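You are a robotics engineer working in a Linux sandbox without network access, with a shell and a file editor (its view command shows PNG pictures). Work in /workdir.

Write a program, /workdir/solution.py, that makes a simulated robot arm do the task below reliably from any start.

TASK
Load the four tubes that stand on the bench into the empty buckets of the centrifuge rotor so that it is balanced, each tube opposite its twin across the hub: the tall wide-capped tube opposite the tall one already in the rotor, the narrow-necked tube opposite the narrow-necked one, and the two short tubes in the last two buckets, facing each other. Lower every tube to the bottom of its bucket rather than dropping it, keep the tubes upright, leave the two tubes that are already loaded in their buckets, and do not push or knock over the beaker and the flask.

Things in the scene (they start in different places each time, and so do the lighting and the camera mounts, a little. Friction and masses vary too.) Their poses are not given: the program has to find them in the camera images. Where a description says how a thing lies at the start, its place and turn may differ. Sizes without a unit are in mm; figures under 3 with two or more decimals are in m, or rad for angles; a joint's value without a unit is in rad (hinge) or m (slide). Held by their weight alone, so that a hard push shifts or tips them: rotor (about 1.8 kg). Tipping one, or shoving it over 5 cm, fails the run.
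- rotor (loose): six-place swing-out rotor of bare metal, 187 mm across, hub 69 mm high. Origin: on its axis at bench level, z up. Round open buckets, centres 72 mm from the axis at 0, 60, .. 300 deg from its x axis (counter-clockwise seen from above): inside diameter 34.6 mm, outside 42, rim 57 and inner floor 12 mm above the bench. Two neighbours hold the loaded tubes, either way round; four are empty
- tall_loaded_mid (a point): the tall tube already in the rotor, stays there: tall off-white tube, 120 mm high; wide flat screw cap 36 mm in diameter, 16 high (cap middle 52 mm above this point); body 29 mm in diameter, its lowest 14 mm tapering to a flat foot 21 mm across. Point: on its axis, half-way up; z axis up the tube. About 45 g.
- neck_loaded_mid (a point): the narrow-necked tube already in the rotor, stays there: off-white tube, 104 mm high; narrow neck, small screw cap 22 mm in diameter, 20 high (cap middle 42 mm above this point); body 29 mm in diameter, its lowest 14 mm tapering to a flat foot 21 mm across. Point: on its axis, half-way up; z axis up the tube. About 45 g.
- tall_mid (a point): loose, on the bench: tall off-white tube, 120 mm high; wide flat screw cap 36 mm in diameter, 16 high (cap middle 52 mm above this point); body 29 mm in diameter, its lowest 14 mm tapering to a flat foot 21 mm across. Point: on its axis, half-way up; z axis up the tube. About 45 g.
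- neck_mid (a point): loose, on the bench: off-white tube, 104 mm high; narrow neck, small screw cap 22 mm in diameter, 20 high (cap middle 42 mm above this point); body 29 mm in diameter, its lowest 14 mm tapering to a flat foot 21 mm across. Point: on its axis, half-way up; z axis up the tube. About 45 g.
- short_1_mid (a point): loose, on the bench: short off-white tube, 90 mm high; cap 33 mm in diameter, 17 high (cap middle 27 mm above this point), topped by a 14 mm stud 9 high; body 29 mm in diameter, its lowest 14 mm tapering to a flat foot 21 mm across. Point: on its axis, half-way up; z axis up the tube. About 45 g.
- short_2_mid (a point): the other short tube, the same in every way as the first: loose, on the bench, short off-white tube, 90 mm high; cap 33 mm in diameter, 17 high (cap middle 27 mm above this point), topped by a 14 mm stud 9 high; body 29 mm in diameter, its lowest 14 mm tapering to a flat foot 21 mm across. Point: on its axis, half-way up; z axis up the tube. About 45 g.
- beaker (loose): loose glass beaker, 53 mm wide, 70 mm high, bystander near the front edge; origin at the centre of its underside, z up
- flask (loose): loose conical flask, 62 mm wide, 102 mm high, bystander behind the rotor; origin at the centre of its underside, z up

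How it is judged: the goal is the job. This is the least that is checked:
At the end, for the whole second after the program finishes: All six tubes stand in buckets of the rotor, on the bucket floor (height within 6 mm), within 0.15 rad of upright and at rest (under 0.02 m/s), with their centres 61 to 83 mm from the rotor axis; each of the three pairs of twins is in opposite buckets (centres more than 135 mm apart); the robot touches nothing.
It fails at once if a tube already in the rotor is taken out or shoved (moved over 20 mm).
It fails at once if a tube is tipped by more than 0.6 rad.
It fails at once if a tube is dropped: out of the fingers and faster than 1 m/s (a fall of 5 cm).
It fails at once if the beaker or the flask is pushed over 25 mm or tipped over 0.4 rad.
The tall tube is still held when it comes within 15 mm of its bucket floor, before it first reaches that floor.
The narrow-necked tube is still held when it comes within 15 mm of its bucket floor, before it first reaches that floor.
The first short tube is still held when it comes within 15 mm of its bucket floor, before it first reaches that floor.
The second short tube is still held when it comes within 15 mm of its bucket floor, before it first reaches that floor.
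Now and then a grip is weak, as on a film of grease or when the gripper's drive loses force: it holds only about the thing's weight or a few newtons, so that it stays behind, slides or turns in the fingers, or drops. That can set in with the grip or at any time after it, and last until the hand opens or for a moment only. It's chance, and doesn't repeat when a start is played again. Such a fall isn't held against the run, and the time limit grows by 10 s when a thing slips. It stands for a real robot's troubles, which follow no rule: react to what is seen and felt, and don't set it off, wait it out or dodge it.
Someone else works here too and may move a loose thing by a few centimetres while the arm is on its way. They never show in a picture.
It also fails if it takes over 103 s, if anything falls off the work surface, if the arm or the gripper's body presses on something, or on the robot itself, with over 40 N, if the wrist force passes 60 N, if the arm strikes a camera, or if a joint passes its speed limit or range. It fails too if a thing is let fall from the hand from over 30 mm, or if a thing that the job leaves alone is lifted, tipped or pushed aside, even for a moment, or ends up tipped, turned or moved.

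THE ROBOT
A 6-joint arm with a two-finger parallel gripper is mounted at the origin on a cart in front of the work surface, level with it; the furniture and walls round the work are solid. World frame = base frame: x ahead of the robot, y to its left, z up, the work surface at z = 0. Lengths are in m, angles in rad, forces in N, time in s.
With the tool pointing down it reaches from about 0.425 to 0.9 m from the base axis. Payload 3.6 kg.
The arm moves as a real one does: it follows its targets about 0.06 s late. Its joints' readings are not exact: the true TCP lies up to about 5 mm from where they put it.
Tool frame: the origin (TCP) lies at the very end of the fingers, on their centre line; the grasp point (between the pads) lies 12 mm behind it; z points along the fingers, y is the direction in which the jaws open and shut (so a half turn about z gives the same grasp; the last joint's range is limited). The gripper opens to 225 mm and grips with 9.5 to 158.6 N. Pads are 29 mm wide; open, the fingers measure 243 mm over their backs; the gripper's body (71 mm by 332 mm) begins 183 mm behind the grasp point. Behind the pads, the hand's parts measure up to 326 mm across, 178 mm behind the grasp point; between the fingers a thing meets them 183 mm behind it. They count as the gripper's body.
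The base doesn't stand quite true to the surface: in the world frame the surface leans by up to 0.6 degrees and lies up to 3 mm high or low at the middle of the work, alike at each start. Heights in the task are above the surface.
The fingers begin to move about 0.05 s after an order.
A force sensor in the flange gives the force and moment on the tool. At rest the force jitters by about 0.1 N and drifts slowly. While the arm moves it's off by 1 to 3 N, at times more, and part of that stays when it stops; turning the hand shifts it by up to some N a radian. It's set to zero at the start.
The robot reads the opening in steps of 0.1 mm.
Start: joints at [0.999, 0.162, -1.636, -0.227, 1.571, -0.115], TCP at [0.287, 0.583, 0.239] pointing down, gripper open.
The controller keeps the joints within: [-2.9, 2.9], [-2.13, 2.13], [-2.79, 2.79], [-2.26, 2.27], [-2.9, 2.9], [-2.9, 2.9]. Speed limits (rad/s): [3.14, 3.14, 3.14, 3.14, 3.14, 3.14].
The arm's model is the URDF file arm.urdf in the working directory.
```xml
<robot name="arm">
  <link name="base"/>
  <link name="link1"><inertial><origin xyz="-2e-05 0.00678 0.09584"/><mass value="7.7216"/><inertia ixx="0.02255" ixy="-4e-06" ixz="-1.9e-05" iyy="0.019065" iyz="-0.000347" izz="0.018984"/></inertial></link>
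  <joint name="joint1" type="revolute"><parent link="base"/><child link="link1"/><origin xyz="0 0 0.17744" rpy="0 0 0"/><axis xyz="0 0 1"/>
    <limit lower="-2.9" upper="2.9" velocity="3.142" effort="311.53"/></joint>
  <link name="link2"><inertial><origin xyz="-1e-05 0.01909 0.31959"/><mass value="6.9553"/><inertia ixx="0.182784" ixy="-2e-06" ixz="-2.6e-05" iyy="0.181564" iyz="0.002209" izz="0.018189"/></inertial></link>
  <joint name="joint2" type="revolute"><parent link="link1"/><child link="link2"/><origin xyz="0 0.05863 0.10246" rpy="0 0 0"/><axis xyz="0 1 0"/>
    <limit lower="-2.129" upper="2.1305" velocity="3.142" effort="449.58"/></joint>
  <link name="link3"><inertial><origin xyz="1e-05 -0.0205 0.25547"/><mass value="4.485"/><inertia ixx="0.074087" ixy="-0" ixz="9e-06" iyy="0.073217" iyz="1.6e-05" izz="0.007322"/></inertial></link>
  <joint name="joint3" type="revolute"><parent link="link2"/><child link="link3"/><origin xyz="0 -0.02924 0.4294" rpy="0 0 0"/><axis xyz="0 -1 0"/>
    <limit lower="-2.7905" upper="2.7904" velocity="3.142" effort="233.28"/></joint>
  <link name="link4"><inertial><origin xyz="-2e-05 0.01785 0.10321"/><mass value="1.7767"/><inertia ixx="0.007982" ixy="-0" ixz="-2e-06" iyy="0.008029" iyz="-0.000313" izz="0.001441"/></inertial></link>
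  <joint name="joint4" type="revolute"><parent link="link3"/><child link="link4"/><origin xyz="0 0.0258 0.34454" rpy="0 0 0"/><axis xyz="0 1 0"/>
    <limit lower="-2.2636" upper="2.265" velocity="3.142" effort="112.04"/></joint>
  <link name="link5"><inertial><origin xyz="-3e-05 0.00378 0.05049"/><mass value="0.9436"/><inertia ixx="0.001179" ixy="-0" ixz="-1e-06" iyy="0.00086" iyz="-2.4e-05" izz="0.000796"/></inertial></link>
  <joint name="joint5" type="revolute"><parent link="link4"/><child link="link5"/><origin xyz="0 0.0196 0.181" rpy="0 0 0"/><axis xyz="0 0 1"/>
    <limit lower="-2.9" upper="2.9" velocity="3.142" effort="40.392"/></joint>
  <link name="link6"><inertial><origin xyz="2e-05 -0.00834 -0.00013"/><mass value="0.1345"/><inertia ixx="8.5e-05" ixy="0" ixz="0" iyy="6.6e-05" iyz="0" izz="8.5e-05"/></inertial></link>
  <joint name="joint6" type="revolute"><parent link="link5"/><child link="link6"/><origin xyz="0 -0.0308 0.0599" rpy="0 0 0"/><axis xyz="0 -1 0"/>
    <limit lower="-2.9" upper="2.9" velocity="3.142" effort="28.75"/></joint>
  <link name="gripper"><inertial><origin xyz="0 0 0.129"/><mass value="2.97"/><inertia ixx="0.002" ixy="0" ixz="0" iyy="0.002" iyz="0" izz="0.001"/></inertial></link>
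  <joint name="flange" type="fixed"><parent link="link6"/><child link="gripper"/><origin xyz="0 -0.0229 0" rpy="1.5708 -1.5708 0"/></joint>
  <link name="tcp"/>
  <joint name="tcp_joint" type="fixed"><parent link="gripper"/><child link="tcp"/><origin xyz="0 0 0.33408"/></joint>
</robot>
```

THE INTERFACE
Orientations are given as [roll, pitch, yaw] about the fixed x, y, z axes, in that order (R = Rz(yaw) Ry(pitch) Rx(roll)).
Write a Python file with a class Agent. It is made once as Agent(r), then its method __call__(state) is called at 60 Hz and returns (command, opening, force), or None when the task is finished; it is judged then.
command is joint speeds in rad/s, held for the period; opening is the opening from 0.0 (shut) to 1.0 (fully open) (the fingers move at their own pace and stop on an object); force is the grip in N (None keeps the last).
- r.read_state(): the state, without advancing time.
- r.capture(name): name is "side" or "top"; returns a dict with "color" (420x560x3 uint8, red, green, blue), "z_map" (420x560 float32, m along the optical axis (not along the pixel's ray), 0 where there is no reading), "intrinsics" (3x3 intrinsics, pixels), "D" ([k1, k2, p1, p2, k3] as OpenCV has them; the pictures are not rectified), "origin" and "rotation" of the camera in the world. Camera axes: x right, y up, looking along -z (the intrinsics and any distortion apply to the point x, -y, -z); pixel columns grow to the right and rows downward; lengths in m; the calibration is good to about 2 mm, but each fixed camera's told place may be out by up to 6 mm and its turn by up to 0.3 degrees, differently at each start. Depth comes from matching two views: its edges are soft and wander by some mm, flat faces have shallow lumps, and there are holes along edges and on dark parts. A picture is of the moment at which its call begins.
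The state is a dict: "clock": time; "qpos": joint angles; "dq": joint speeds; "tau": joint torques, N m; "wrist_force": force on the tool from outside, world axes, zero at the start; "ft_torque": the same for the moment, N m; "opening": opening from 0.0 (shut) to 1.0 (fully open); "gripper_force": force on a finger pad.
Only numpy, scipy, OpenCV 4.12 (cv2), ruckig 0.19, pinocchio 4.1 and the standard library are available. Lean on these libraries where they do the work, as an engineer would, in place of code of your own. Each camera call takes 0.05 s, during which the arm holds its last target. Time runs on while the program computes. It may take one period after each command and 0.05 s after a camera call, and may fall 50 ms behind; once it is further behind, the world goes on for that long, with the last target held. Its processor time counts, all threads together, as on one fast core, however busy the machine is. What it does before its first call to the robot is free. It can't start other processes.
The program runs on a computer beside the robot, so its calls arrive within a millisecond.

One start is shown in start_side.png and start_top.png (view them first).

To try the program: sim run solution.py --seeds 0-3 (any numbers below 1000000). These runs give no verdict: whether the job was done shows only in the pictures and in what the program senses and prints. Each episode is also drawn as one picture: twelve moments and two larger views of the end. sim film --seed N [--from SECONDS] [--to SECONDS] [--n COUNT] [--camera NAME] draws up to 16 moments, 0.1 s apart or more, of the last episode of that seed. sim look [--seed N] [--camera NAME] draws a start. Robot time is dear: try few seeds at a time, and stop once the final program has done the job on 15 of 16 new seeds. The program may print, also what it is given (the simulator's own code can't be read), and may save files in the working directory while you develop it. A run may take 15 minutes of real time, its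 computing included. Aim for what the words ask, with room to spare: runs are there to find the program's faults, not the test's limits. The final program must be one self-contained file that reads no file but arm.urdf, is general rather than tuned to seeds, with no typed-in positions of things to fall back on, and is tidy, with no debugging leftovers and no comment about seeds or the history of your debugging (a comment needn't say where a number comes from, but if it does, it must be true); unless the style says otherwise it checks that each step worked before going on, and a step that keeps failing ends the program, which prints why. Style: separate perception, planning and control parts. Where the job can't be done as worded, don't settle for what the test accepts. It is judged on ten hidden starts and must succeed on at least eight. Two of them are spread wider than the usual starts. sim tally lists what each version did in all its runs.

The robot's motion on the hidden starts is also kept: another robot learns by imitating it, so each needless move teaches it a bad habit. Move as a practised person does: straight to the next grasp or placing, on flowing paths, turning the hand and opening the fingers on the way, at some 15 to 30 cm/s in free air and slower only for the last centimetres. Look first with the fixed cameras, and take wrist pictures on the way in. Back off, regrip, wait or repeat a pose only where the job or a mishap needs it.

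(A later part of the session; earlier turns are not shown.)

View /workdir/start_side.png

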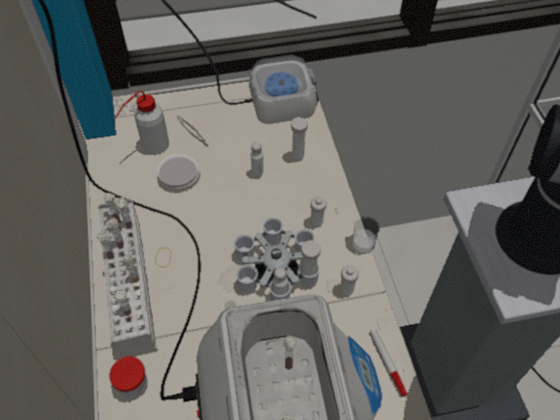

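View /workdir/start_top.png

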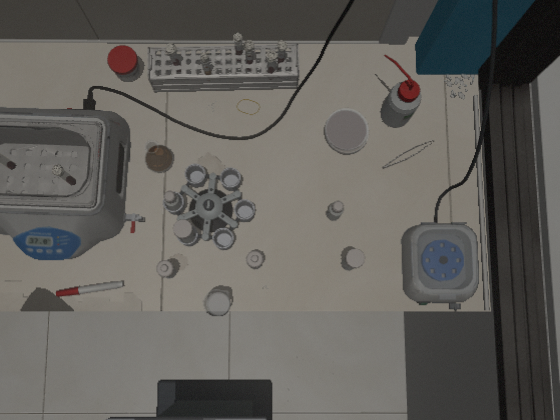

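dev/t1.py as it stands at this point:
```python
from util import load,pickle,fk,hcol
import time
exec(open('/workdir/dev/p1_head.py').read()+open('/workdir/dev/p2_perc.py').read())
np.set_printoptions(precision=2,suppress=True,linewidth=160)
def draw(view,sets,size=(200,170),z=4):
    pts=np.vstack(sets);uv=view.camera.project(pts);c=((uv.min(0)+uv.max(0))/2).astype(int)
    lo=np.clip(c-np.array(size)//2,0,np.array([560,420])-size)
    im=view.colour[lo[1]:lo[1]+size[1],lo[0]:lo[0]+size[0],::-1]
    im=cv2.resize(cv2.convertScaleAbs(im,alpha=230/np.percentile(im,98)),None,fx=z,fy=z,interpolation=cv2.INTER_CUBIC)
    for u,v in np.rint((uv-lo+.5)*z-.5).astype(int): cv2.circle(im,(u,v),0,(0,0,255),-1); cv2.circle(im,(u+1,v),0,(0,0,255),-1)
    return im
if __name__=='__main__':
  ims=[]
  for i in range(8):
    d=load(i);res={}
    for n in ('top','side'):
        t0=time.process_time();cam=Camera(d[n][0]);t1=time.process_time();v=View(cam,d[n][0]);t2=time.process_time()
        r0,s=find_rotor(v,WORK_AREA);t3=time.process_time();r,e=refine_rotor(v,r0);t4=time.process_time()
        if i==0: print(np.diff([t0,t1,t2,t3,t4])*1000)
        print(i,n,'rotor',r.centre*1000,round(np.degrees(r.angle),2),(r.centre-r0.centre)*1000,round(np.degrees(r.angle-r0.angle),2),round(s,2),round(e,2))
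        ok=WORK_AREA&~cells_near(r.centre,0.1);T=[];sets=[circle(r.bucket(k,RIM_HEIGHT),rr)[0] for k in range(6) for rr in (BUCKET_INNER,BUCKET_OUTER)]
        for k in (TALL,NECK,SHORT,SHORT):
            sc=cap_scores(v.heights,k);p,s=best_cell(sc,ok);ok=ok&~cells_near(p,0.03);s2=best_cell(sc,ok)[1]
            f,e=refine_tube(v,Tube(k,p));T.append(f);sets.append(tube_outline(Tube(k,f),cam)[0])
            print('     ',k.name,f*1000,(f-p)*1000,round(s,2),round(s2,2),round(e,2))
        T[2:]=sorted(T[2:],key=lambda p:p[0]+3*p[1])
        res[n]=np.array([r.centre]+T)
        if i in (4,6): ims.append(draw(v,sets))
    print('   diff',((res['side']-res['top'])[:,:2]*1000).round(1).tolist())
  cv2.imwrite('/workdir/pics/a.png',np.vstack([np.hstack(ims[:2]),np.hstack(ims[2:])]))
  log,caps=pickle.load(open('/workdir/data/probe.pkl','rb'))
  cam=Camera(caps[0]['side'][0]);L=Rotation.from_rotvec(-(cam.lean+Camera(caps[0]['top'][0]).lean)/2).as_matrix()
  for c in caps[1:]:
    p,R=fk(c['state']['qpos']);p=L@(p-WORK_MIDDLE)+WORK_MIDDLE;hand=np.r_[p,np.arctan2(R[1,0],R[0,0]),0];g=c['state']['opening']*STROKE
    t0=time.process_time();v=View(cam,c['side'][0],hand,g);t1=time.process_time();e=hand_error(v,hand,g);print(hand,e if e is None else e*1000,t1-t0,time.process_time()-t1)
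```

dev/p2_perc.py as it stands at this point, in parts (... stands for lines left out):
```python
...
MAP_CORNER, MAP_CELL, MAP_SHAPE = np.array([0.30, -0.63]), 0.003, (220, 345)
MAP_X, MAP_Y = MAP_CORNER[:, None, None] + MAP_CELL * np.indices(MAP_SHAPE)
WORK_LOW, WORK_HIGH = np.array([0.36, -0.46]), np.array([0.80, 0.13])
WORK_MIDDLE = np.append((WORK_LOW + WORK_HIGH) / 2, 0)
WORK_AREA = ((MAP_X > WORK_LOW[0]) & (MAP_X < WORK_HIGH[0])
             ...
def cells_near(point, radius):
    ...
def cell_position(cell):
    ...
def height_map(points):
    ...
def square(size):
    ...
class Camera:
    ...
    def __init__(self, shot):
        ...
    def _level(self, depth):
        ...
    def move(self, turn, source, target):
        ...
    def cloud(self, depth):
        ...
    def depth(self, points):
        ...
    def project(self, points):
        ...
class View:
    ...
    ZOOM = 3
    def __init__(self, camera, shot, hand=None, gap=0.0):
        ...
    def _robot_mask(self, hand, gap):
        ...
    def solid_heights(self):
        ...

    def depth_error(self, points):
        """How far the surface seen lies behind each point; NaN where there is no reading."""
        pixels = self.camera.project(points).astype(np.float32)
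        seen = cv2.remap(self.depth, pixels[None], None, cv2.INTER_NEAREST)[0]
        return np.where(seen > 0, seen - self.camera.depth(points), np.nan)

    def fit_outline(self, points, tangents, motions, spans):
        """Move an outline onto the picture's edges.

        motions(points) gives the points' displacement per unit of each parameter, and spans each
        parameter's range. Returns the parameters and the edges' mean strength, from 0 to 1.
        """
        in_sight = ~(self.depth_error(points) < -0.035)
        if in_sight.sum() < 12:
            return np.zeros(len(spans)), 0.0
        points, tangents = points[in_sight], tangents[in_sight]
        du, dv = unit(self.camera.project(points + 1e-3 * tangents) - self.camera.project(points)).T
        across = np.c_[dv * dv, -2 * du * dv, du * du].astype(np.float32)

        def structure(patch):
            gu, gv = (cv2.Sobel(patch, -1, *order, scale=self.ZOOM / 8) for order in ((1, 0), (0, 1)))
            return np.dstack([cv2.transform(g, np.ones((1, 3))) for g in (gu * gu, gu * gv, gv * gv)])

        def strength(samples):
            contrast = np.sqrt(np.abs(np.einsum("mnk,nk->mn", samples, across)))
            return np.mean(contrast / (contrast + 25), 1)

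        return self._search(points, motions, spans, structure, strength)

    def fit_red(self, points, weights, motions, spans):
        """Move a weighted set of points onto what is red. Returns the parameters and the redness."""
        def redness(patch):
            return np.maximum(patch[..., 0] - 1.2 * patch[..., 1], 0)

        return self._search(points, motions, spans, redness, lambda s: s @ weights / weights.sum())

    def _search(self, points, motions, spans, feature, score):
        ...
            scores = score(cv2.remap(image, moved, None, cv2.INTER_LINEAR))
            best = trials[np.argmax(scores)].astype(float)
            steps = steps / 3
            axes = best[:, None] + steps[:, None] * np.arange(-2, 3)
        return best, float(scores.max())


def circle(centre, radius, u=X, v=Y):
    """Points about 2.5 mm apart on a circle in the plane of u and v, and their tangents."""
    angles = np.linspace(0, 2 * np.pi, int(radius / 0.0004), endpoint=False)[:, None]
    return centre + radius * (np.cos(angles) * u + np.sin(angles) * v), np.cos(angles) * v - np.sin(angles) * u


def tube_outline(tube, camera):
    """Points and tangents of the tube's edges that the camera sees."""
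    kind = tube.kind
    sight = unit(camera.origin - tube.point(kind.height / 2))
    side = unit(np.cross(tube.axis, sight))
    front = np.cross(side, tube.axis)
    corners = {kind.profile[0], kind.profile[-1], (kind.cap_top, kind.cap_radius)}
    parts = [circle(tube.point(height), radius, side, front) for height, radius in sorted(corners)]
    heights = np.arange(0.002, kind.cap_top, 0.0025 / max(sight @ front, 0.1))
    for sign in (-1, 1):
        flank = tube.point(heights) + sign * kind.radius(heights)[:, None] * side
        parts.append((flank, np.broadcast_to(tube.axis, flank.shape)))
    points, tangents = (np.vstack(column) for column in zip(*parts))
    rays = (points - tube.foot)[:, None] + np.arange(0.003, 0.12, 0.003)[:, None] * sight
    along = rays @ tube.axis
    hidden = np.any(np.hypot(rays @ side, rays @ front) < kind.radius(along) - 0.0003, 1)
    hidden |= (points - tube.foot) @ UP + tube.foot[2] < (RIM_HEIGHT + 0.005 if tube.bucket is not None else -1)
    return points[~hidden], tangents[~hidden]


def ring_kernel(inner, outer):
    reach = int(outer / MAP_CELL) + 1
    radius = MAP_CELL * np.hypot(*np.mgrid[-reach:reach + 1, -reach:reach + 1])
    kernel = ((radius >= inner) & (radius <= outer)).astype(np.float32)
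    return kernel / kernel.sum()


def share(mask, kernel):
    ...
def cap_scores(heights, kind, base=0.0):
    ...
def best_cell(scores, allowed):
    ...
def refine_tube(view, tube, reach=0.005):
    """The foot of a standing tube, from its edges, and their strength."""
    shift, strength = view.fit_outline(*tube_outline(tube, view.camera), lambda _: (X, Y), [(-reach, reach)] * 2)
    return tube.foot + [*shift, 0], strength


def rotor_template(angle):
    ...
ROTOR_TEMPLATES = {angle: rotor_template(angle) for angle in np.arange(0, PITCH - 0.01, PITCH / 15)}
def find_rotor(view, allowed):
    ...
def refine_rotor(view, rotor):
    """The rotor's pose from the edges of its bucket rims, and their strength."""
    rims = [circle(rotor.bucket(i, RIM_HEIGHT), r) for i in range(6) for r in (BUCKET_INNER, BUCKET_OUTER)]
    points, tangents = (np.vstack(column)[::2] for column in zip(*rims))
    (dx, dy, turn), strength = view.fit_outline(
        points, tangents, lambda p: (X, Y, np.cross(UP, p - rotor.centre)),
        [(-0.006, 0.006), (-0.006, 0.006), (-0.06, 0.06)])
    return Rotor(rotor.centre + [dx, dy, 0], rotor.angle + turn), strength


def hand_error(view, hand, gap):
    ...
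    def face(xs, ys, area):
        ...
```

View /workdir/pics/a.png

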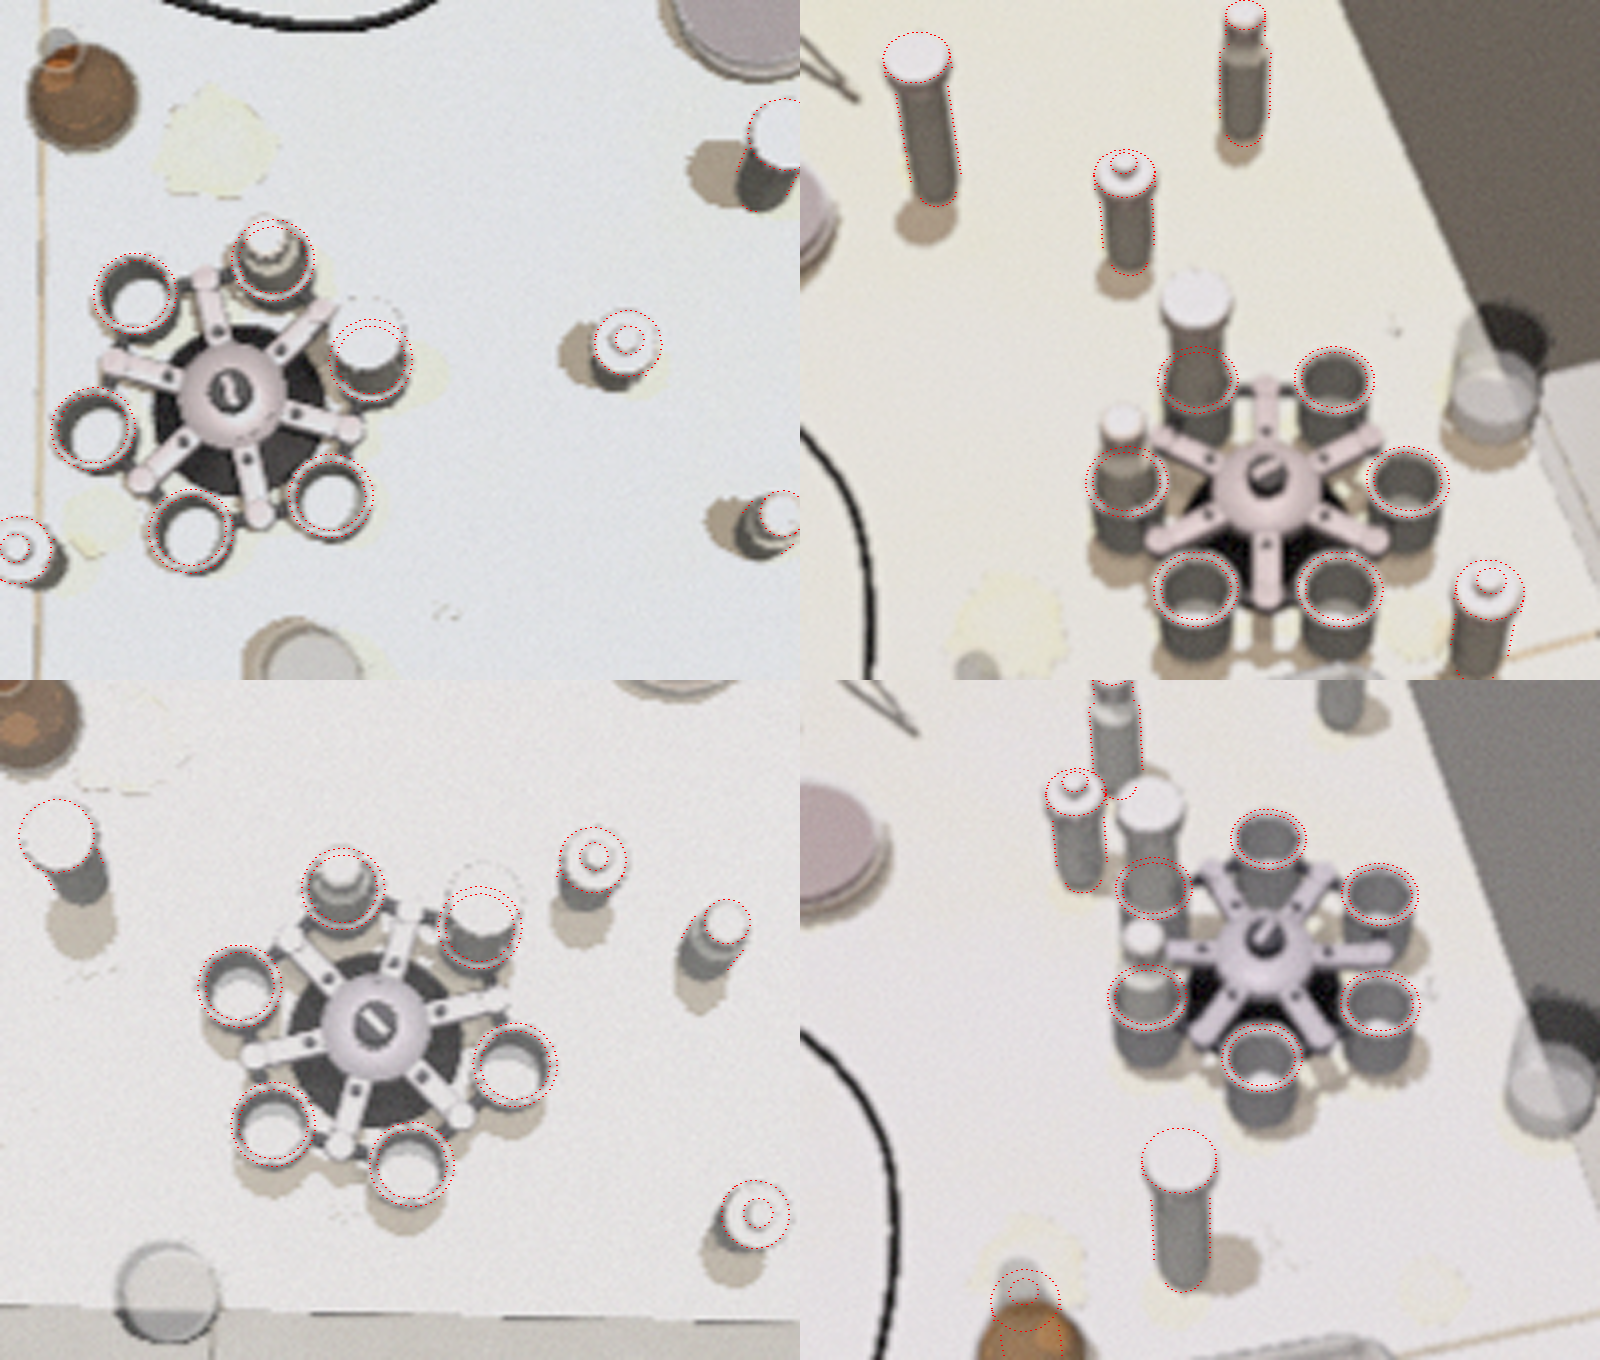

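```bash
cd /workdir && cat > dev/t2.py <<'E'
from t1 import *
rows=[]
for i in (0,2,4,5):
    d=load(i);row=[]
    cam=Camera(d['top'][0]);v=View(cam,d['top'][0]);r,_=refine_rotor(v,find_rotor(v,WORK_AREA)[0])
    cs=Camera(d['side'][0]);vs=View(cs,d['side'][0]);rs,_=refine_rotor(vs,find_rotor(vs,WORK_AREA)[0])
    ok=WORK_AREA&~cells_near(r.centre,0.1)
    for k in (TALL,NECK,SHORT):
        p,s=best_cell(cap_scores(v.heights,k),ok);f,e=refine_tube(v,Tube(k,p))
        g,e=refine_tube(vs,Tube(k,f+rs.centre-r.centre))
        row.append(draw(v,[tube_outline(Tube(k,f),cam)[0]],(28,44),9));row.append(draw(vs,[tube_outline(Tube(k,g),cs)[0]],(28,44),9))
    rows.append(np.hstack(row))
cv2.imwrite('/workdir/pics/a.png',np.vstack(rows))
rows=[]
for n in ('top','side'):
  row=[]
  for i in (0,2):
    d=load(i);cam=Camera(d[n][0]);v=View(cam,d[n][0]);r,_=refine_rotor(v,find_rotor(v,WORK_AREA)[0])
    row.append(draw(v,[circle(r.bucket(k,RIM_HEIGHT),rr)[0] for k in range(6) for rr in (BUCKET_INNER,BUCKET_OUTER)],(104,104),8))
  rows.append(np.hstack(row))
cv2.imwrite('/workdir/pics/b.png',np.vstack(rows))
E
cd dev; OMP_NUM_THREADS=1 python3 t2.py
```

View /workdir/pics/a.png

View /workdir/pics/b.png

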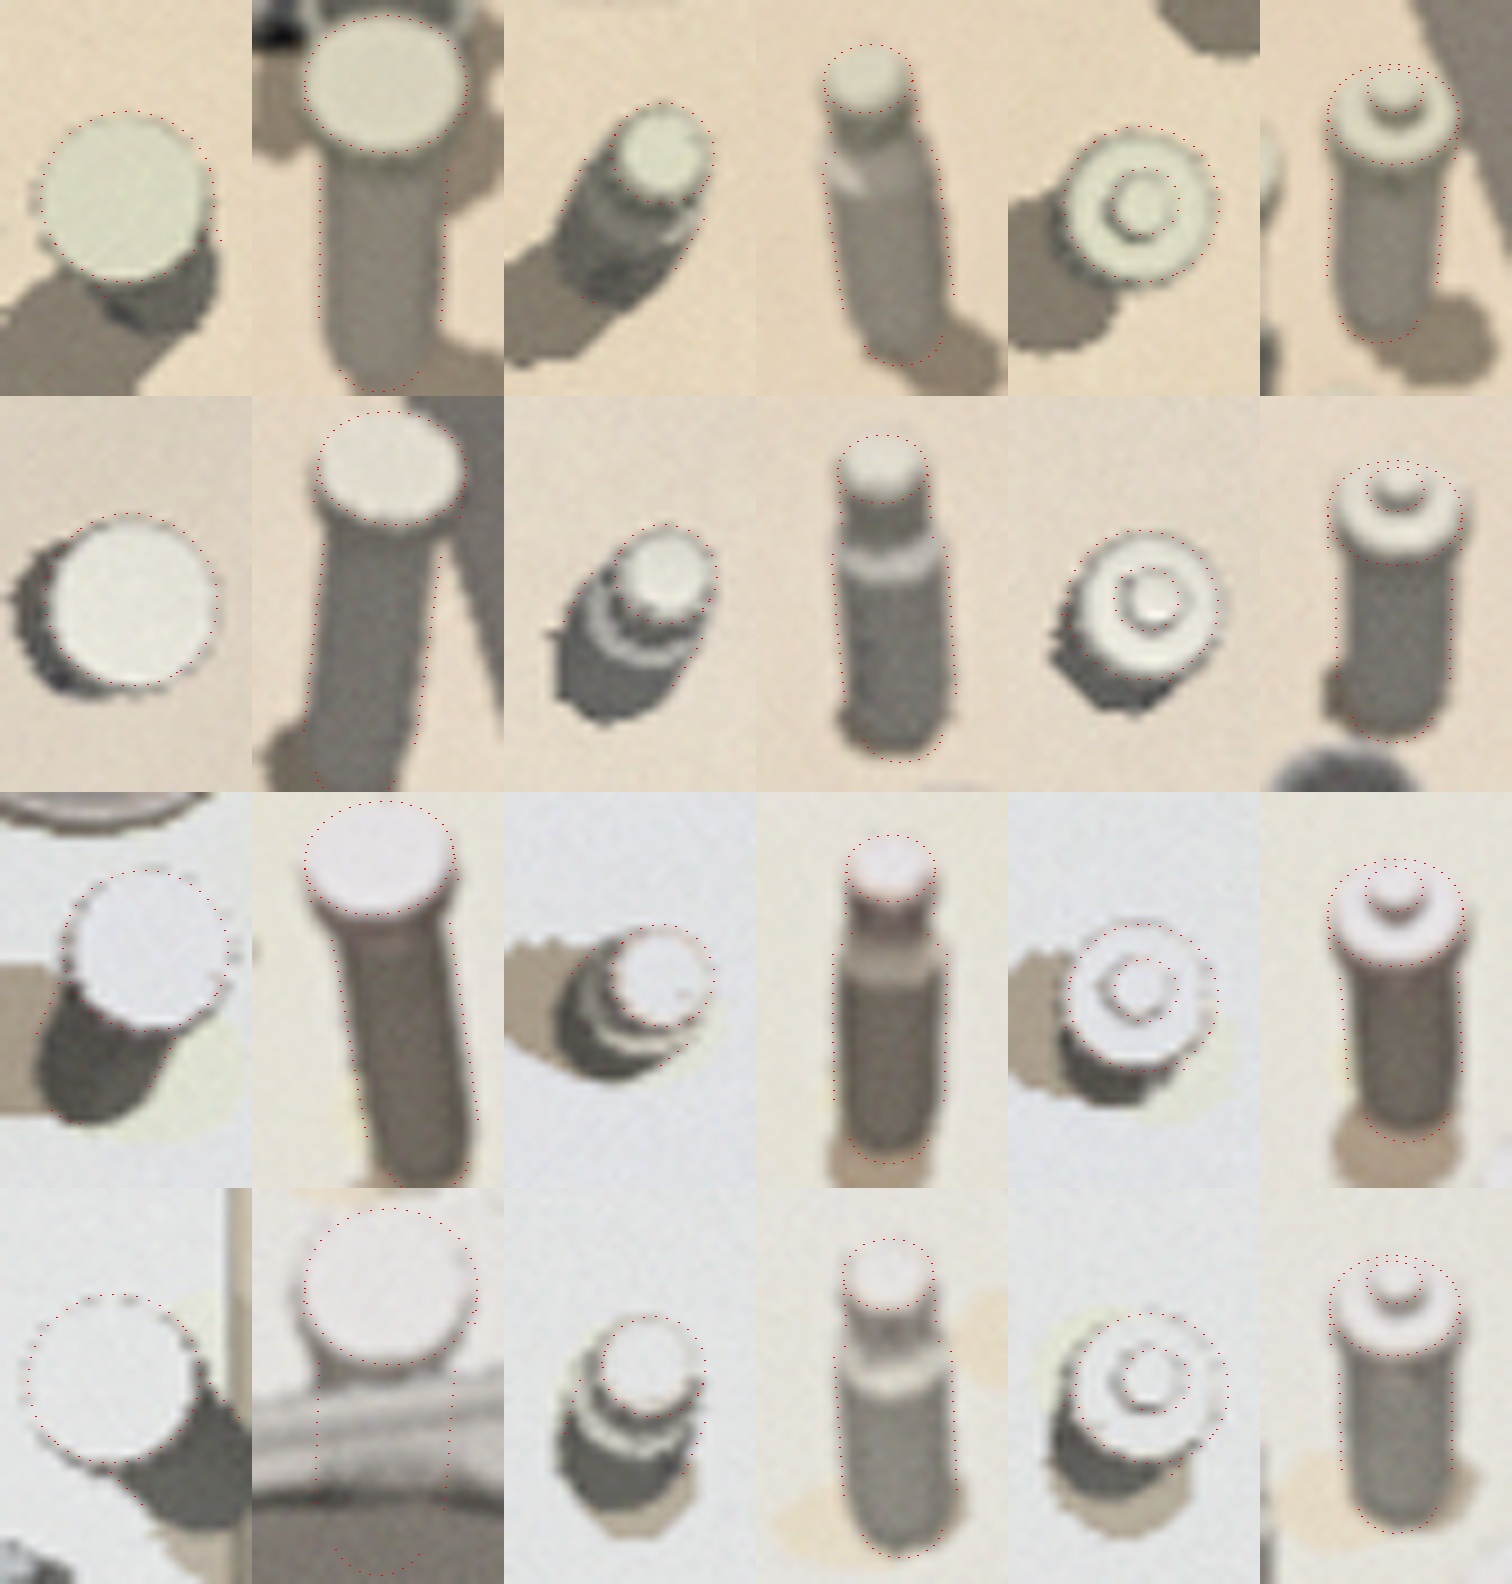

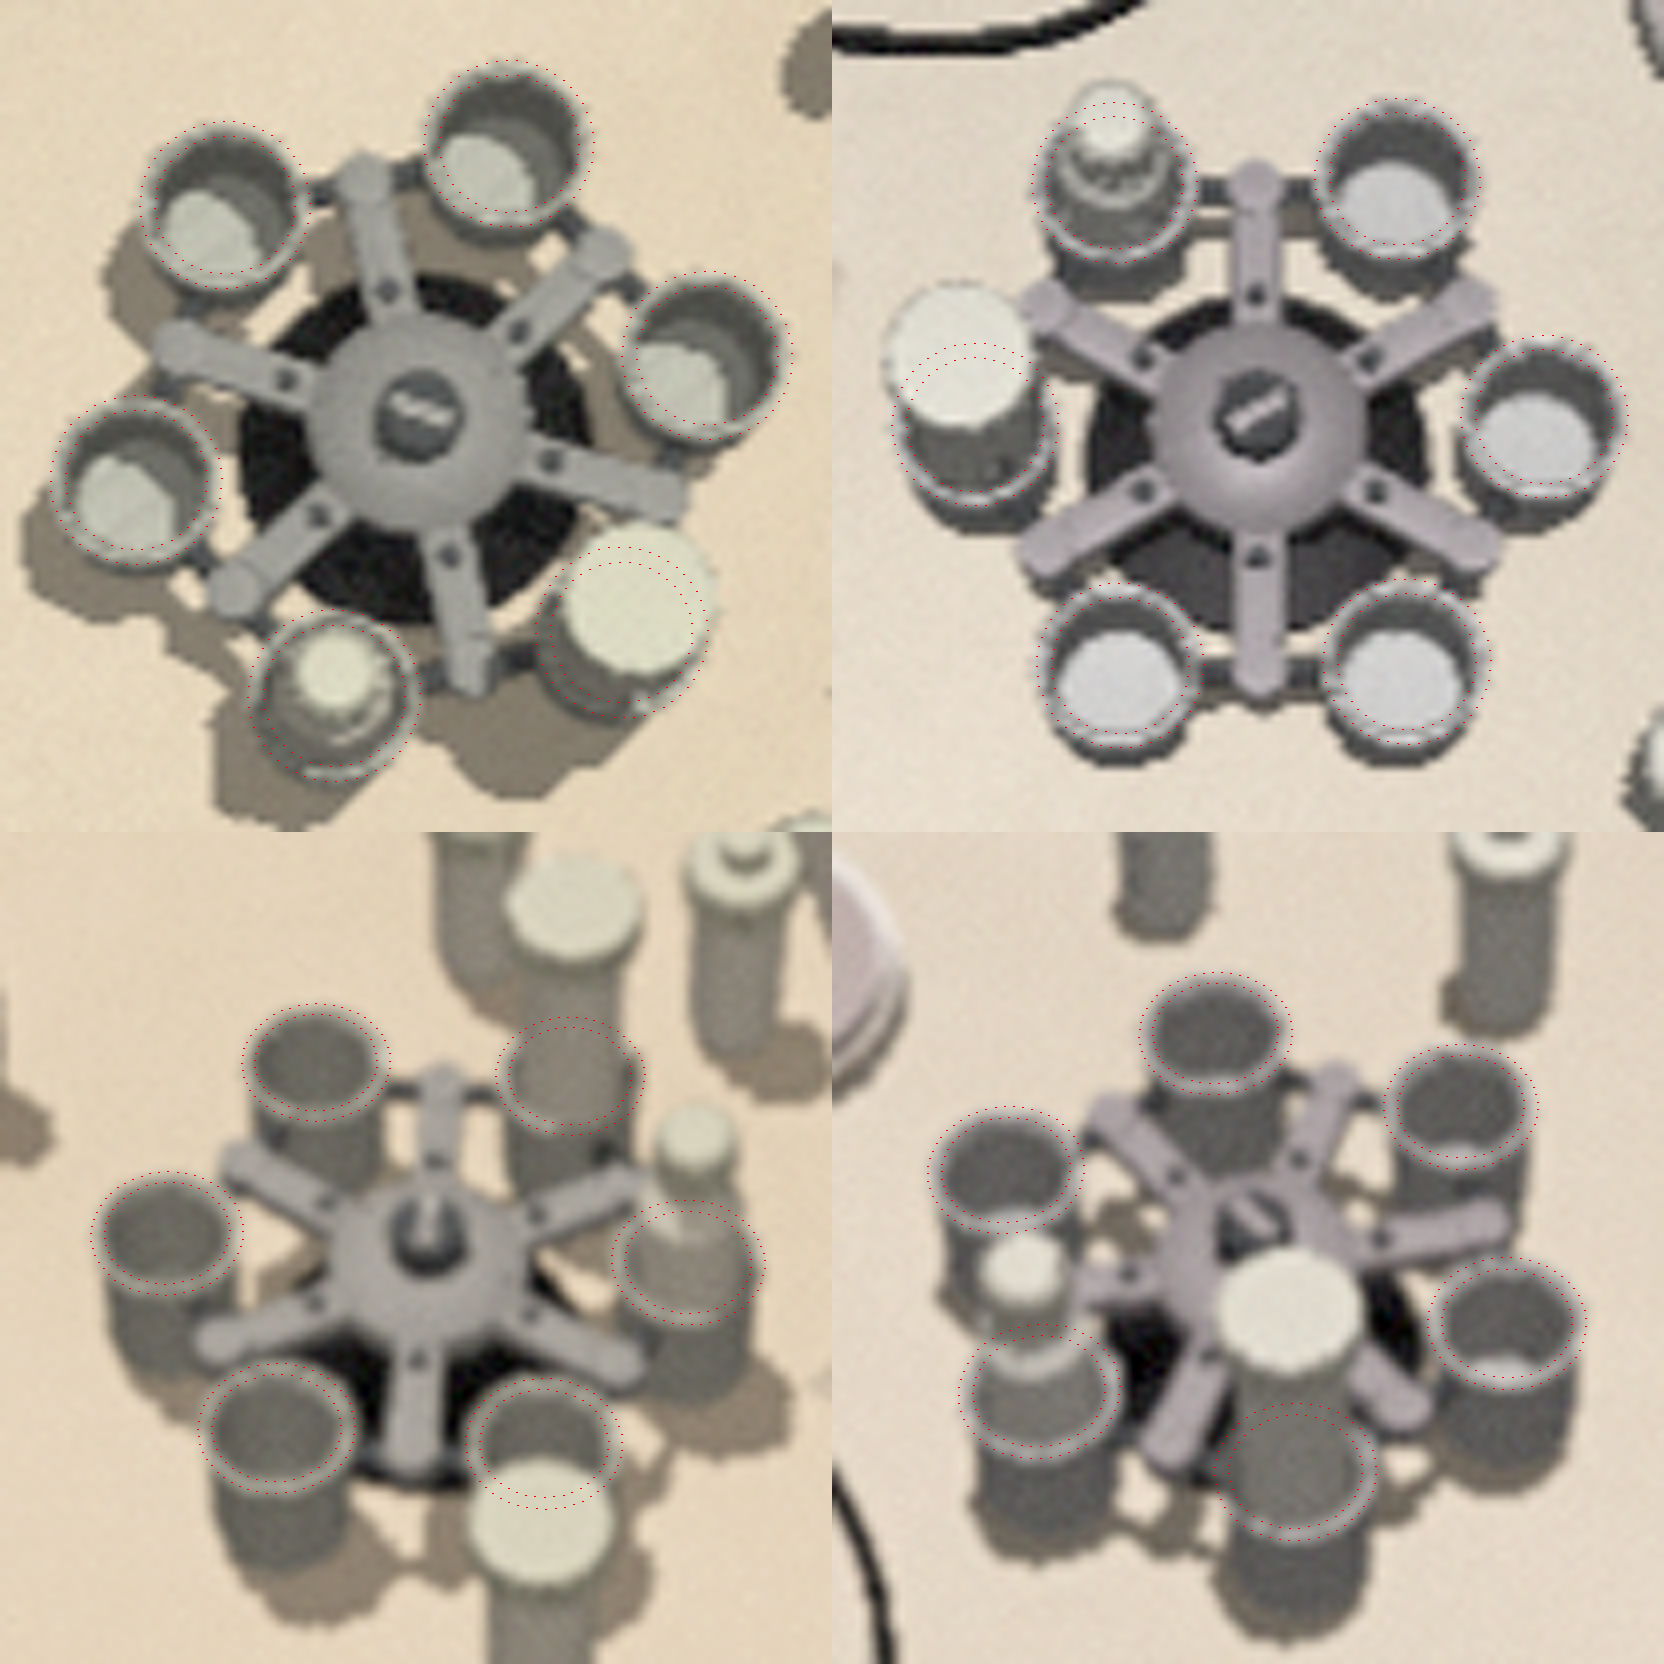

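```bash
cd /workdir && cat > dev/t3.py <<'E'
import t1
from t1 import *
src=open('/workdir/dev/p2_perc.py').read()
data=[]
for i in range(8):
    d=load(i);data.append([[View(c,s) for s in d[n][:2]] for n in ('top','side') for c in [Camera(d[n][0])]])
for ch in (0,0.0005,0.001,0.0015):
    ns=dict(vars(t1));exec(src.replace("circle(tube.point(height), radius, side","circle(tube.point(height), radius-%f, side"%ch),ns)
    R=[];S=[];rep=[]
    for top,side in data:
      res=[]
      for v,vs in zip(top,side):
        r,_=refine_rotor(v,find_rotor(v,WORK_AREA)[0]);rs,_=refine_rotor(vs,find_rotor(vs,WORK_AREA)[0]);rs,_=refine_rotor(vs,rs)
        ok=WORK_AREA&~cells_near(r.centre,0.1);A=[r.centre];B=[rs.centre]
        for k in (TALL,NECK,SHORT,SHORT):
            p,s=best_cell(cap_scores(v.heights,k),ok);ok=ok&~cells_near(p,0.03);f,e=ns['refine_tube'](v,Tube(k,p))
            g,e=ns['refine_tube'](vs,Tube(k,f+rs.centre-r.centre));A.append(f);B.append(g)
        A=np.array(A)@[1,1j,0];B=np.array(B)@[1,1j,0];a=A-A.mean();b=B-B.mean();s=(a*b.conj()).sum()/(abs(b)**2).sum()
        R.append((a-b*s/abs(s))*1000);S.append([(abs(s)-1)*100,np.degrees(np.angle(s)),np.degrees(wrap(r.angle-rs.angle,PITCH))]);res.append(np.r_[A[:3],B[:3]])
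      rep.append(np.abs(res[0]-res[1])*1000)
    R=np.array(R);print(ch,'mean',R.mean(0),'rms',np.sqrt((abs(R)**2).mean(0)),'max',abs(R).max(),'rep',np.mean(rep,0))
print(np.array(S)[::2].T)
E
cd dev; OMP_NUM_THREADS=1 python3 t3.py
```

```text
0 mean [ 0.06+0.35j  0.83+0.51j  0.08-0.77j -0.2 -0.01j -0.78-0.09j] rms [1.16 1.71 1.62 1.55 2.54] max 6.101425403771165 rep [0.22 0.45 0.3  0.19 0.38 0.75]
0.0005 mean [-0.  +0.64j  0.14+0.64j  0.13-1.01j -0.14+0.26j -0.13-0.52j] rms [1.27 1.35 1.55 1.82 1.91] max 5.508087170708105 rep [0.22 0.34 1.06 0.19 0.34 0.62]
0.001 mean [ 0.29+0.73j  0.17+0.48j -0.27-0.71j  0.03+0.23j -0.22-0.72j] rms [1.   1.36 1.18 1.57 1.87] max 6.25405220861064 rep [0.22 0.14 0.48 0.19 0.22 0.5 ]
0.0015 mean [ 0.51+1.27j  0.42+0.73j -0.55-0.77j -0.31-0.47j -0.08-0.76j] rms [1.53 1.59 1.36 1.59 2.17] max 5.424331994005256 rep [0.22 0.13 0.19 0.19 0.28 0.64]
[[ 0.78 -0.8   0.12 -0.15  0.28  0.03 -0.03  0.06]
 [-0.08  0.01 -0.02 -0.03 -0.32 -0.51  0.2   0.02]
 [ 0.26 -0.27  0.7  -0.7  -0.01 -0.35  0.56 -0.06]]
```

```bash
cd /workdir && cat > dev/t3.py <<'E'
import t1
from t1 import *
src=open('/workdir/dev/p2_perc.py').read()
data=[]
for i in range(8):
    d=load(i);data.append([[View(c,s) for s in d[n][:1]] for n in ('top','side') for c in [Camera(d[n][0])]])
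ims=[]
for ch in (0.0008,):
    ns=dict(vars(t1));exec(src.replace("circle(tube.point(height), radius, side","circle(tube.point(height), radius-%f, side"%ch),ns)
    for top,side in data:
      for v,vs in zip(top,side):
        r,_=refine_rotor(v,find_rotor(v,WORK_AREA)[0]);rs,_=refine_rotor(vs,find_rotor(vs,WORK_AREA)[0]);rs,_=refine_rotor(vs,rs)
        ok=WORK_AREA&~cells_near(r.centre,0.1);print(((rs.centre-r.centre)*1000)[:2])
        for k in (TALL,NECK,SHORT,SHORT):
            p,s=best_cell(cap_scores(v.heights,k),ok);ok=ok&~cells_near(p,0.03);f,e=ns['refine_tube'](v,Tube(k,p))
            g,e2=ns['refine_tube'](vs,Tube(k,f+rs.centre-r.centre));dd=((g-f-rs.centre+r.centre)*1000)[:2];print('   ',k.name[:5],((f-r.centre)*1000)[:2].round(),dd,round(e,2),round(e2,2))
            if np.linalg.norm(dd)>2.8: ims.append(np.vstack([draw(v,[ns['tube_outline'](Tube(k,f),v.camera)[0]],(28,44),7),draw(vs,[ns['tube_outline'](Tube(k,g),vs.camera)[0]],(28,44),7)]))
cv2.imwrite('/workdir/pics/a.png',np.hstack(ims))
E
cd dev; OMP_NUM_THREADS=1 python3 t3.py
```

View /workdir/pics/a.png

```text
[ 2.76 -9.68]
    tall [  4. 131.] [-0.04  1.76] 0.46 0.66
    narro [ 111. -127.] [-0.78  2.17] 0.55 0.56
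    short [-116.  -91.] [-1.51 -0.99] 0.51 0.52
    short [ -53. -137.] [2.01 7.8 ] 0.51 0.5
[5.   4.93]
    tall [ -79. -163.] [ 0.94 -1.88] 0.57 0.55
    narro [-103.  225.] [-0.45  0.43] 0.52 0.48
    short [  35. -193.] [-0.26 -0.15] 0.55 0.51
    short [-157.  -72.] [-0.66 -0.17] 0.58 0.51
[0.38 4.97]
    tall [-207. -105.] [-0.13 -0.09] 0.6 0.61
    narro [  -0. -159.] [0.37 1.59] 0.56 0.59
    short [ -90. -108.] [1.64 2.56] 0.55 0.52
    short [-160.  149.] [2.34 2.26] 0.59 0.5
[-6.04  5.55]
    tall [ -48. -155.] [1.07 1.14] 0.54 0.52
    narro [-52. 148.] [-0.52  1.3 ] 0.5 0.51
    short [  41. -143.] [ 1.25 -0.53] 0.49 0.48
    short [-126. -167.] [-1.21  0.42] 0.53 0.49
[0.75 0.58]
    tall [ 113. -277.] [1.54 1.18] 0.53 0.6
    narro [ -73. -268.] [2.26 0.51] 0.56 0.6
    short [  18. -197.] [2.   1.01] 0.5 0.53
    short [-79. 100.] [-0.86  2.57] 0.52 0.52
[ 5.61 -2.35]
    tall [ 29. 171.] [-1.61  0.31] 0.52 0.45
    narro [  60. -156.] [2.54 2.45] 0.54 0.56
    short [   6. -207.] [ 0.35 -0.15] 0.49 0.5
    short [-131. -213.] [ 0.49 -0.98] 0.51 0.52
[0.79 7.4 ]
    tall [ 80. 156.] [1.43 0.58] 0.46 0.51
    narro [  48. -169.] [-1.45  1.05] 0.49 0.56
    short [  82. -106.] [-0.65 -1.91] 0.45 0.55
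    short [ -93. -187.] [-1.11  0.09] 0.44 0.53
[-1.64  1.38]
    tall [  25. -219.] [-0.01  1.44] 0.5 0.58
    narro [-164. -278.] [0.54 0.41] 0.53 0.61
    short [-86. 144.] [-0.38  2.02] 0.49 0.52
    short [ -65. -299.] [ 0.72 -1.  ] 0.47 0.61
```

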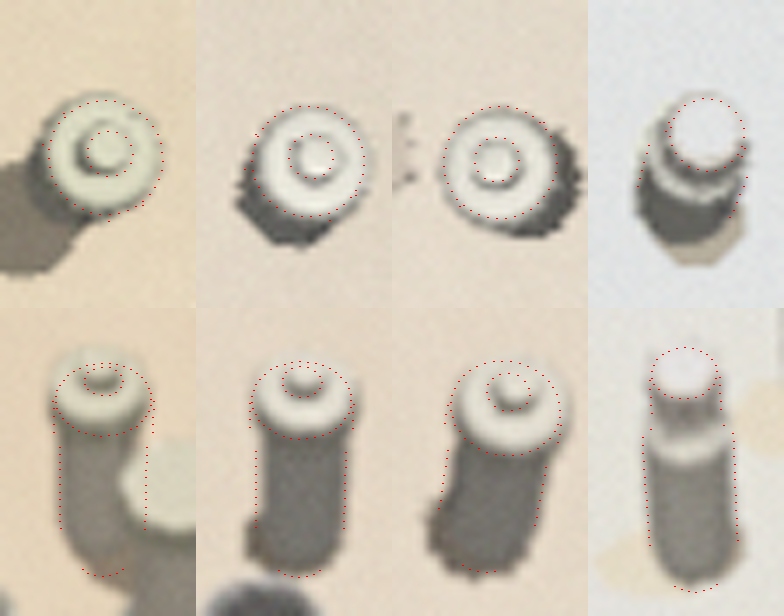

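```bash
cd /workdir && python3 - <<'E'
s=open('dev/p2_perc.py').read()
a=s.index('    def fit_outline');b=s.index('    def fit_red')
s=s[:a]+'''    def fit_outline(self, outline, motions, spans):
        """Move an outline onto the picture's edges.

        motions(points) gives the points' displacement per unit of each parameter, and spans each
        parameter's range. Returns the parameters and the edges' mean strength, from 0 to 1.
        """
        outline = outline[~(self.depth_error(outline[:, :3]) < -0.035)]
        if len(outline) < 12:
            return np.zeros(len(spans)), 0.0
        points, tangents, inwards, either_way = np.split(outline, [3, 6, 9], 1)
        along, inward = (self.camera.project(points + 1e-3 * v) - self.camera.project(points)
                         for v in (tangents, inwards))
        normals = unit(along[:, ::-1] * [1, -1])
        normals = (normals * np.sign(np.sum(normals * inward, 1, keepdims=True))).astype(np.float32)
        reverse = -either_way[:, 0].astype(np.float32)

        def gradient(patch):
            grey = cv2.GaussianBlur(cv2.cvtColor(patch, cv2.COLOR_RGB2GRAY), (0, 0), BLUR * self.ZOOM)
            grey *= 100 / grey.mean()
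            return np.dstack([cv2.Sobel(grey, -1, *order, scale=self.ZOOM / 8) for order in ((1, 0), (0, 1))])

        def strength(samples):
            rise = samples[..., 0] * normals[:, 0] + samples[..., 1] * normals[:, 1]
            contrast = np.maximum(rise, reverse * rise)
            return np.mean(contrast / (contrast + SAT), 1)

        return self._search(points, motions, spans, gradient, strength)

'''+s[b:]
a=s.index('def circle');b=s.index('def ring_kernel')
s=s[:a]+'''def edge(points, tangents, inwards, either_way=False):
    """Rows of an outline. The side marked inwards is the brighter one, unless it can be either."""
    columns = [np.broadcast_to(v, points.shape) for v in (points, tangents, inwards)]
    return np.column_stack(columns + [np.full(len(points), float(either_way))])


def circle(centre, radius, u=X, v=Y, bright=1):
    """A round edge in the plane of u and v: bright inside (1), outside (-1) or on either side (0)."""
    angles = np.linspace(0, 2 * np.pi, int(radius / 0.0004), endpoint=False)[:, None]
    outwards = np.cos(angles) * u + np.sin(angles) * v
    return edge(centre + radius * outwards, np.cross(np.cross(u, v), outwards),
                -(bright or 1) * outwards, either_way=not bright)


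def tube_outline(tube, camera):
    """The tube's edges that the camera sees."""
    kind = tube.kind
    sight = unit(camera.origin - tube.point(kind.height / 2))
    side = unit(np.cross(tube.axis, sight))
    front = np.cross(side, tube.axis)
    tops = sorted({kind.profile[-1], (kind.cap_top, kind.cap_radius)})
    parts = [circle(tube.point(height), radius - CH, side, front, bright=int(tube.standing))
             for height, radius in tops]
    parts.append(circle(tube.foot, kind.radius(0) - FL, side, front, bright=0))
    heights = np.arange(0.002, kind.cap_top, 0.0025 / max(sight @ front, 0.1))
    for flank in (side, -side):
        parts.append(edge(tube.point(heights) + (kind.radius(heights)[:, None] - FL) * flank, tube.axis, -flank, True))
    outline = np.vstack(parts)
    rays = outline[:, None, :3] - tube.foot + np.arange(0.003, 0.12, 0.003)[:, None] * sight
    hidden = np.any(np.hypot(rays @ side, rays @ front) < kind.radius(rays @ tube.axis) - FL - 0.0003, 1)
    if tube.bucket is not None:
        hidden |= outline[:, 2] < RIM_HEIGHT + 0.005
    return outline[~hidden]


'''+s[b:]
s=s.replace("view.fit_outline(*tube_outline","view.fit_outline(tube_outline")
a=s.index('    rims = [');b=s.index('        [(-0.006, 0.006), (-0.006')
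s=s[:a]+'''    rims = np.vstack([circle(rotor.bucket(i, RIM_HEIGHT), radius, bright=bright)[::2] for i in range(6)
                      for radius, bright in ((BUCKET_INNER+RI, -1), (BUCKET_OUTER-RO, 1))])
    (dx, dy, turn), strength = view.fit_outline(
        rims, lambda points: (X, Y, np.cross(UP, points - rotor.centre)),
'''+s[b:]
s+="BLUR,SAT,CH,FL,RI,RO=0.3,20,0.0008,0.0006,0,0\n"
open('dev/p2_perc.py','w').write(s)
E
cat > dev/t3.py <<'E'
import t1
from t1 import *
data=[]
for i in range(8):
    d=load(i)
    v,vs=[View(Camera(d[n][0]),d[n][0]) for n in ('top','side')]
    r=find_rotor(v,WORK_AREA)[0];rs=refine_rotor(vs,find_rotor(vs,WORK_AREA)[0])[0];ok=WORK_AREA&~cells_near(r.centre,0.1);T=[]
    for k in (TALL,NECK,SHORT,SHORT):
        p,s=best_cell(cap_scores(v.heights,k),ok);ok=ok&~cells_near(p,0.03);T.append(Tube(k,p))
    data.append((v,vs,r,rs,T))
def ev(**kw):
    base=dict(BLUR=0.3,SAT=20,CH=0.0008,FL=0.0006,RI=0,RO=0);base.update(kw);vars(t1).update(base)
    R=[];ang=[];D=[];E=[]
    for v,vs,r,rs,T in data:
        r,_=refine_rotor(v,r);rs,_=refine_rotor(vs,rs);A=[r.centre];B=[rs.centre]
        for t in T:
            f,e=refine_tube(v,t);g,e2=refine_tube(vs,Tube(t.kind,f+rs.centre-r.centre));A.append(f);B.append(g);E.append((e,e2))
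        A=np.array(A)@[1,1j,0];B=np.array(B)@[1,1j,0];a=A-A.mean();b=B-B.mean();s=(a*b.conj()).sum()/(abs(b)**2).sum()
        R.append((a-b*s/abs(s))*1000);ang.append(np.degrees(wrap(r.angle-rs.angle-np.angle(s),PITCH)))
    R=np.array(R);print(kw,'mean',R.mean(0),'rms %.2f max %.2f ang %.2f'%(np.sqrt((abs(R)**2).mean()),abs(R).max(),np.std(ang)),np.min(E,0))
ev()
for k,vals in dict(BLUR=(0.1,0.6,0.9),SAT=(8,50,200),CH=(0,0.0004,0.0012),FL=(0,0.001),RI=(-0.0005,0.0005),RO=(-0.0005,0.0005)).items():
    for x in vals: ev(**{k:x})
E
cd dev; OMP_NUM_THREADS=1 python3 t3.py
```

```text
{} mean [ 0.75+1.19j  0.02+0.21j -0.67-1.03j -0.17-0.23j  0.06-0.14j] rms 1.12 max 2.52 ang 0.18 [0.25 0.28]
{'BLUR': 0.1} mean [ 0.64+1.22j  0.06+0.23j -0.53-1.04j -0.14-0.26j -0.03-0.16j] rms 1.13 max 3.09 ang 0.19 [0.27 0.3 ]
{'BLUR': 0.6} mean [ 0.83+1.03j -0.15+0.11j -0.78-1.15j -0.1 +0.22j  0.21-0.21j] rms 1.20 max 2.39 ang 0.26 [0.2  0.25]
{'BLUR': 0.9} mean [ 0.69+1.11j -0.33+0.34j -0.75-1.17j  0.05+0.14j  0.35-0.43j] rms 1.31 max 2.71 ang 0.23 [0.16 0.2 ]
{'SAT': 8} mean [ 0.73+1.25j -0.09+0.11j -0.67-1.05j  0.13-0.05j -0.1 -0.27j] rms 1.22 max 2.42 ang 0.27 [0.38 0.42]
{'SAT': 50} mean [ 0.63+1.07j  0.02+0.07j -0.64-0.8j  -0.23-0.18j  0.21-0.17j] rms 0.94 max 1.93 ang 0.17 [0.14 0.16]
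{'SAT': 200} mean [ 0.41+1.01j -0.09-0.05j -0.55-0.76j  0.08-0.01j  0.16-0.2j ] rms 0.89 max 1.86 ang 0.13 [0.04 0.05]
{'CH': 0} mean [-0.12+1.07j -0.2 +0.66j -0.11-1.27j  0.08-0.22j  0.34-0.24j] rms 1.48 max 2.51 ang 0.26 [0.2  0.24]
{'CH': 0.0004} mean [ 0.4 +0.93j -0.04+0.19j -0.65-0.78j -0.07+0.29j  0.36-0.63j] rms 1.18 max 2.37 ang 0.16 [0.22 0.26]
{'CH': 0.0012} mean [ 0.81+1.33j  0.03+0.09j -0.77-0.96j -0.1 -0.21j  0.03-0.25j] rms 1.14 max 2.29 ang 0.19 [0.3 0.3]
{'FL': 0} mean [ 0.86+1.03j  0.06+0.15j -0.69-0.83j -0.3 -0.16j  0.08-0.2j ] rms 1.07 max 2.47 ang 0.17 [0.25 0.29]
{'FL': 0.001} mean [ 0.7 +1.32j -0.1 +0.23j -0.57-1.19j -0.02-0.17j -0.02-0.18j] rms 1.16 max 2.61 ang 0.17 [0.25 0.28]
{'RI': -0.0005} mean [ 0.79+1.j    0.02+0.28j -0.7 -1.02j -0.16-0.15j  0.05-0.11j] rms 1.09 max 2.52 ang 0.23 [0.25 0.28]
{'RI': 0.0005} mean [ 0.85+1.26j  0.01+0.2j  -0.64-1.j   -0.26-0.25j  0.05-0.21j] rms 1.12 max 2.42 ang 0.24 [0.25 0.28]
{'RO': -0.0005} mean [ 1.01+1.28j -0.08+0.18j -0.77-1.03j -0.19-0.21j  0.03-0.22j] rms 1.20 max 2.54 ang 0.18 [0.25 0.28]
{'RO': 0.0005} mean [ 0.53+0.96j  0.05+0.24j -0.66-0.91j -0.03-0.21j  0.11-0.08j] rms 1.02 max 2.43 ang 0.15 [0.25 0.28]
```

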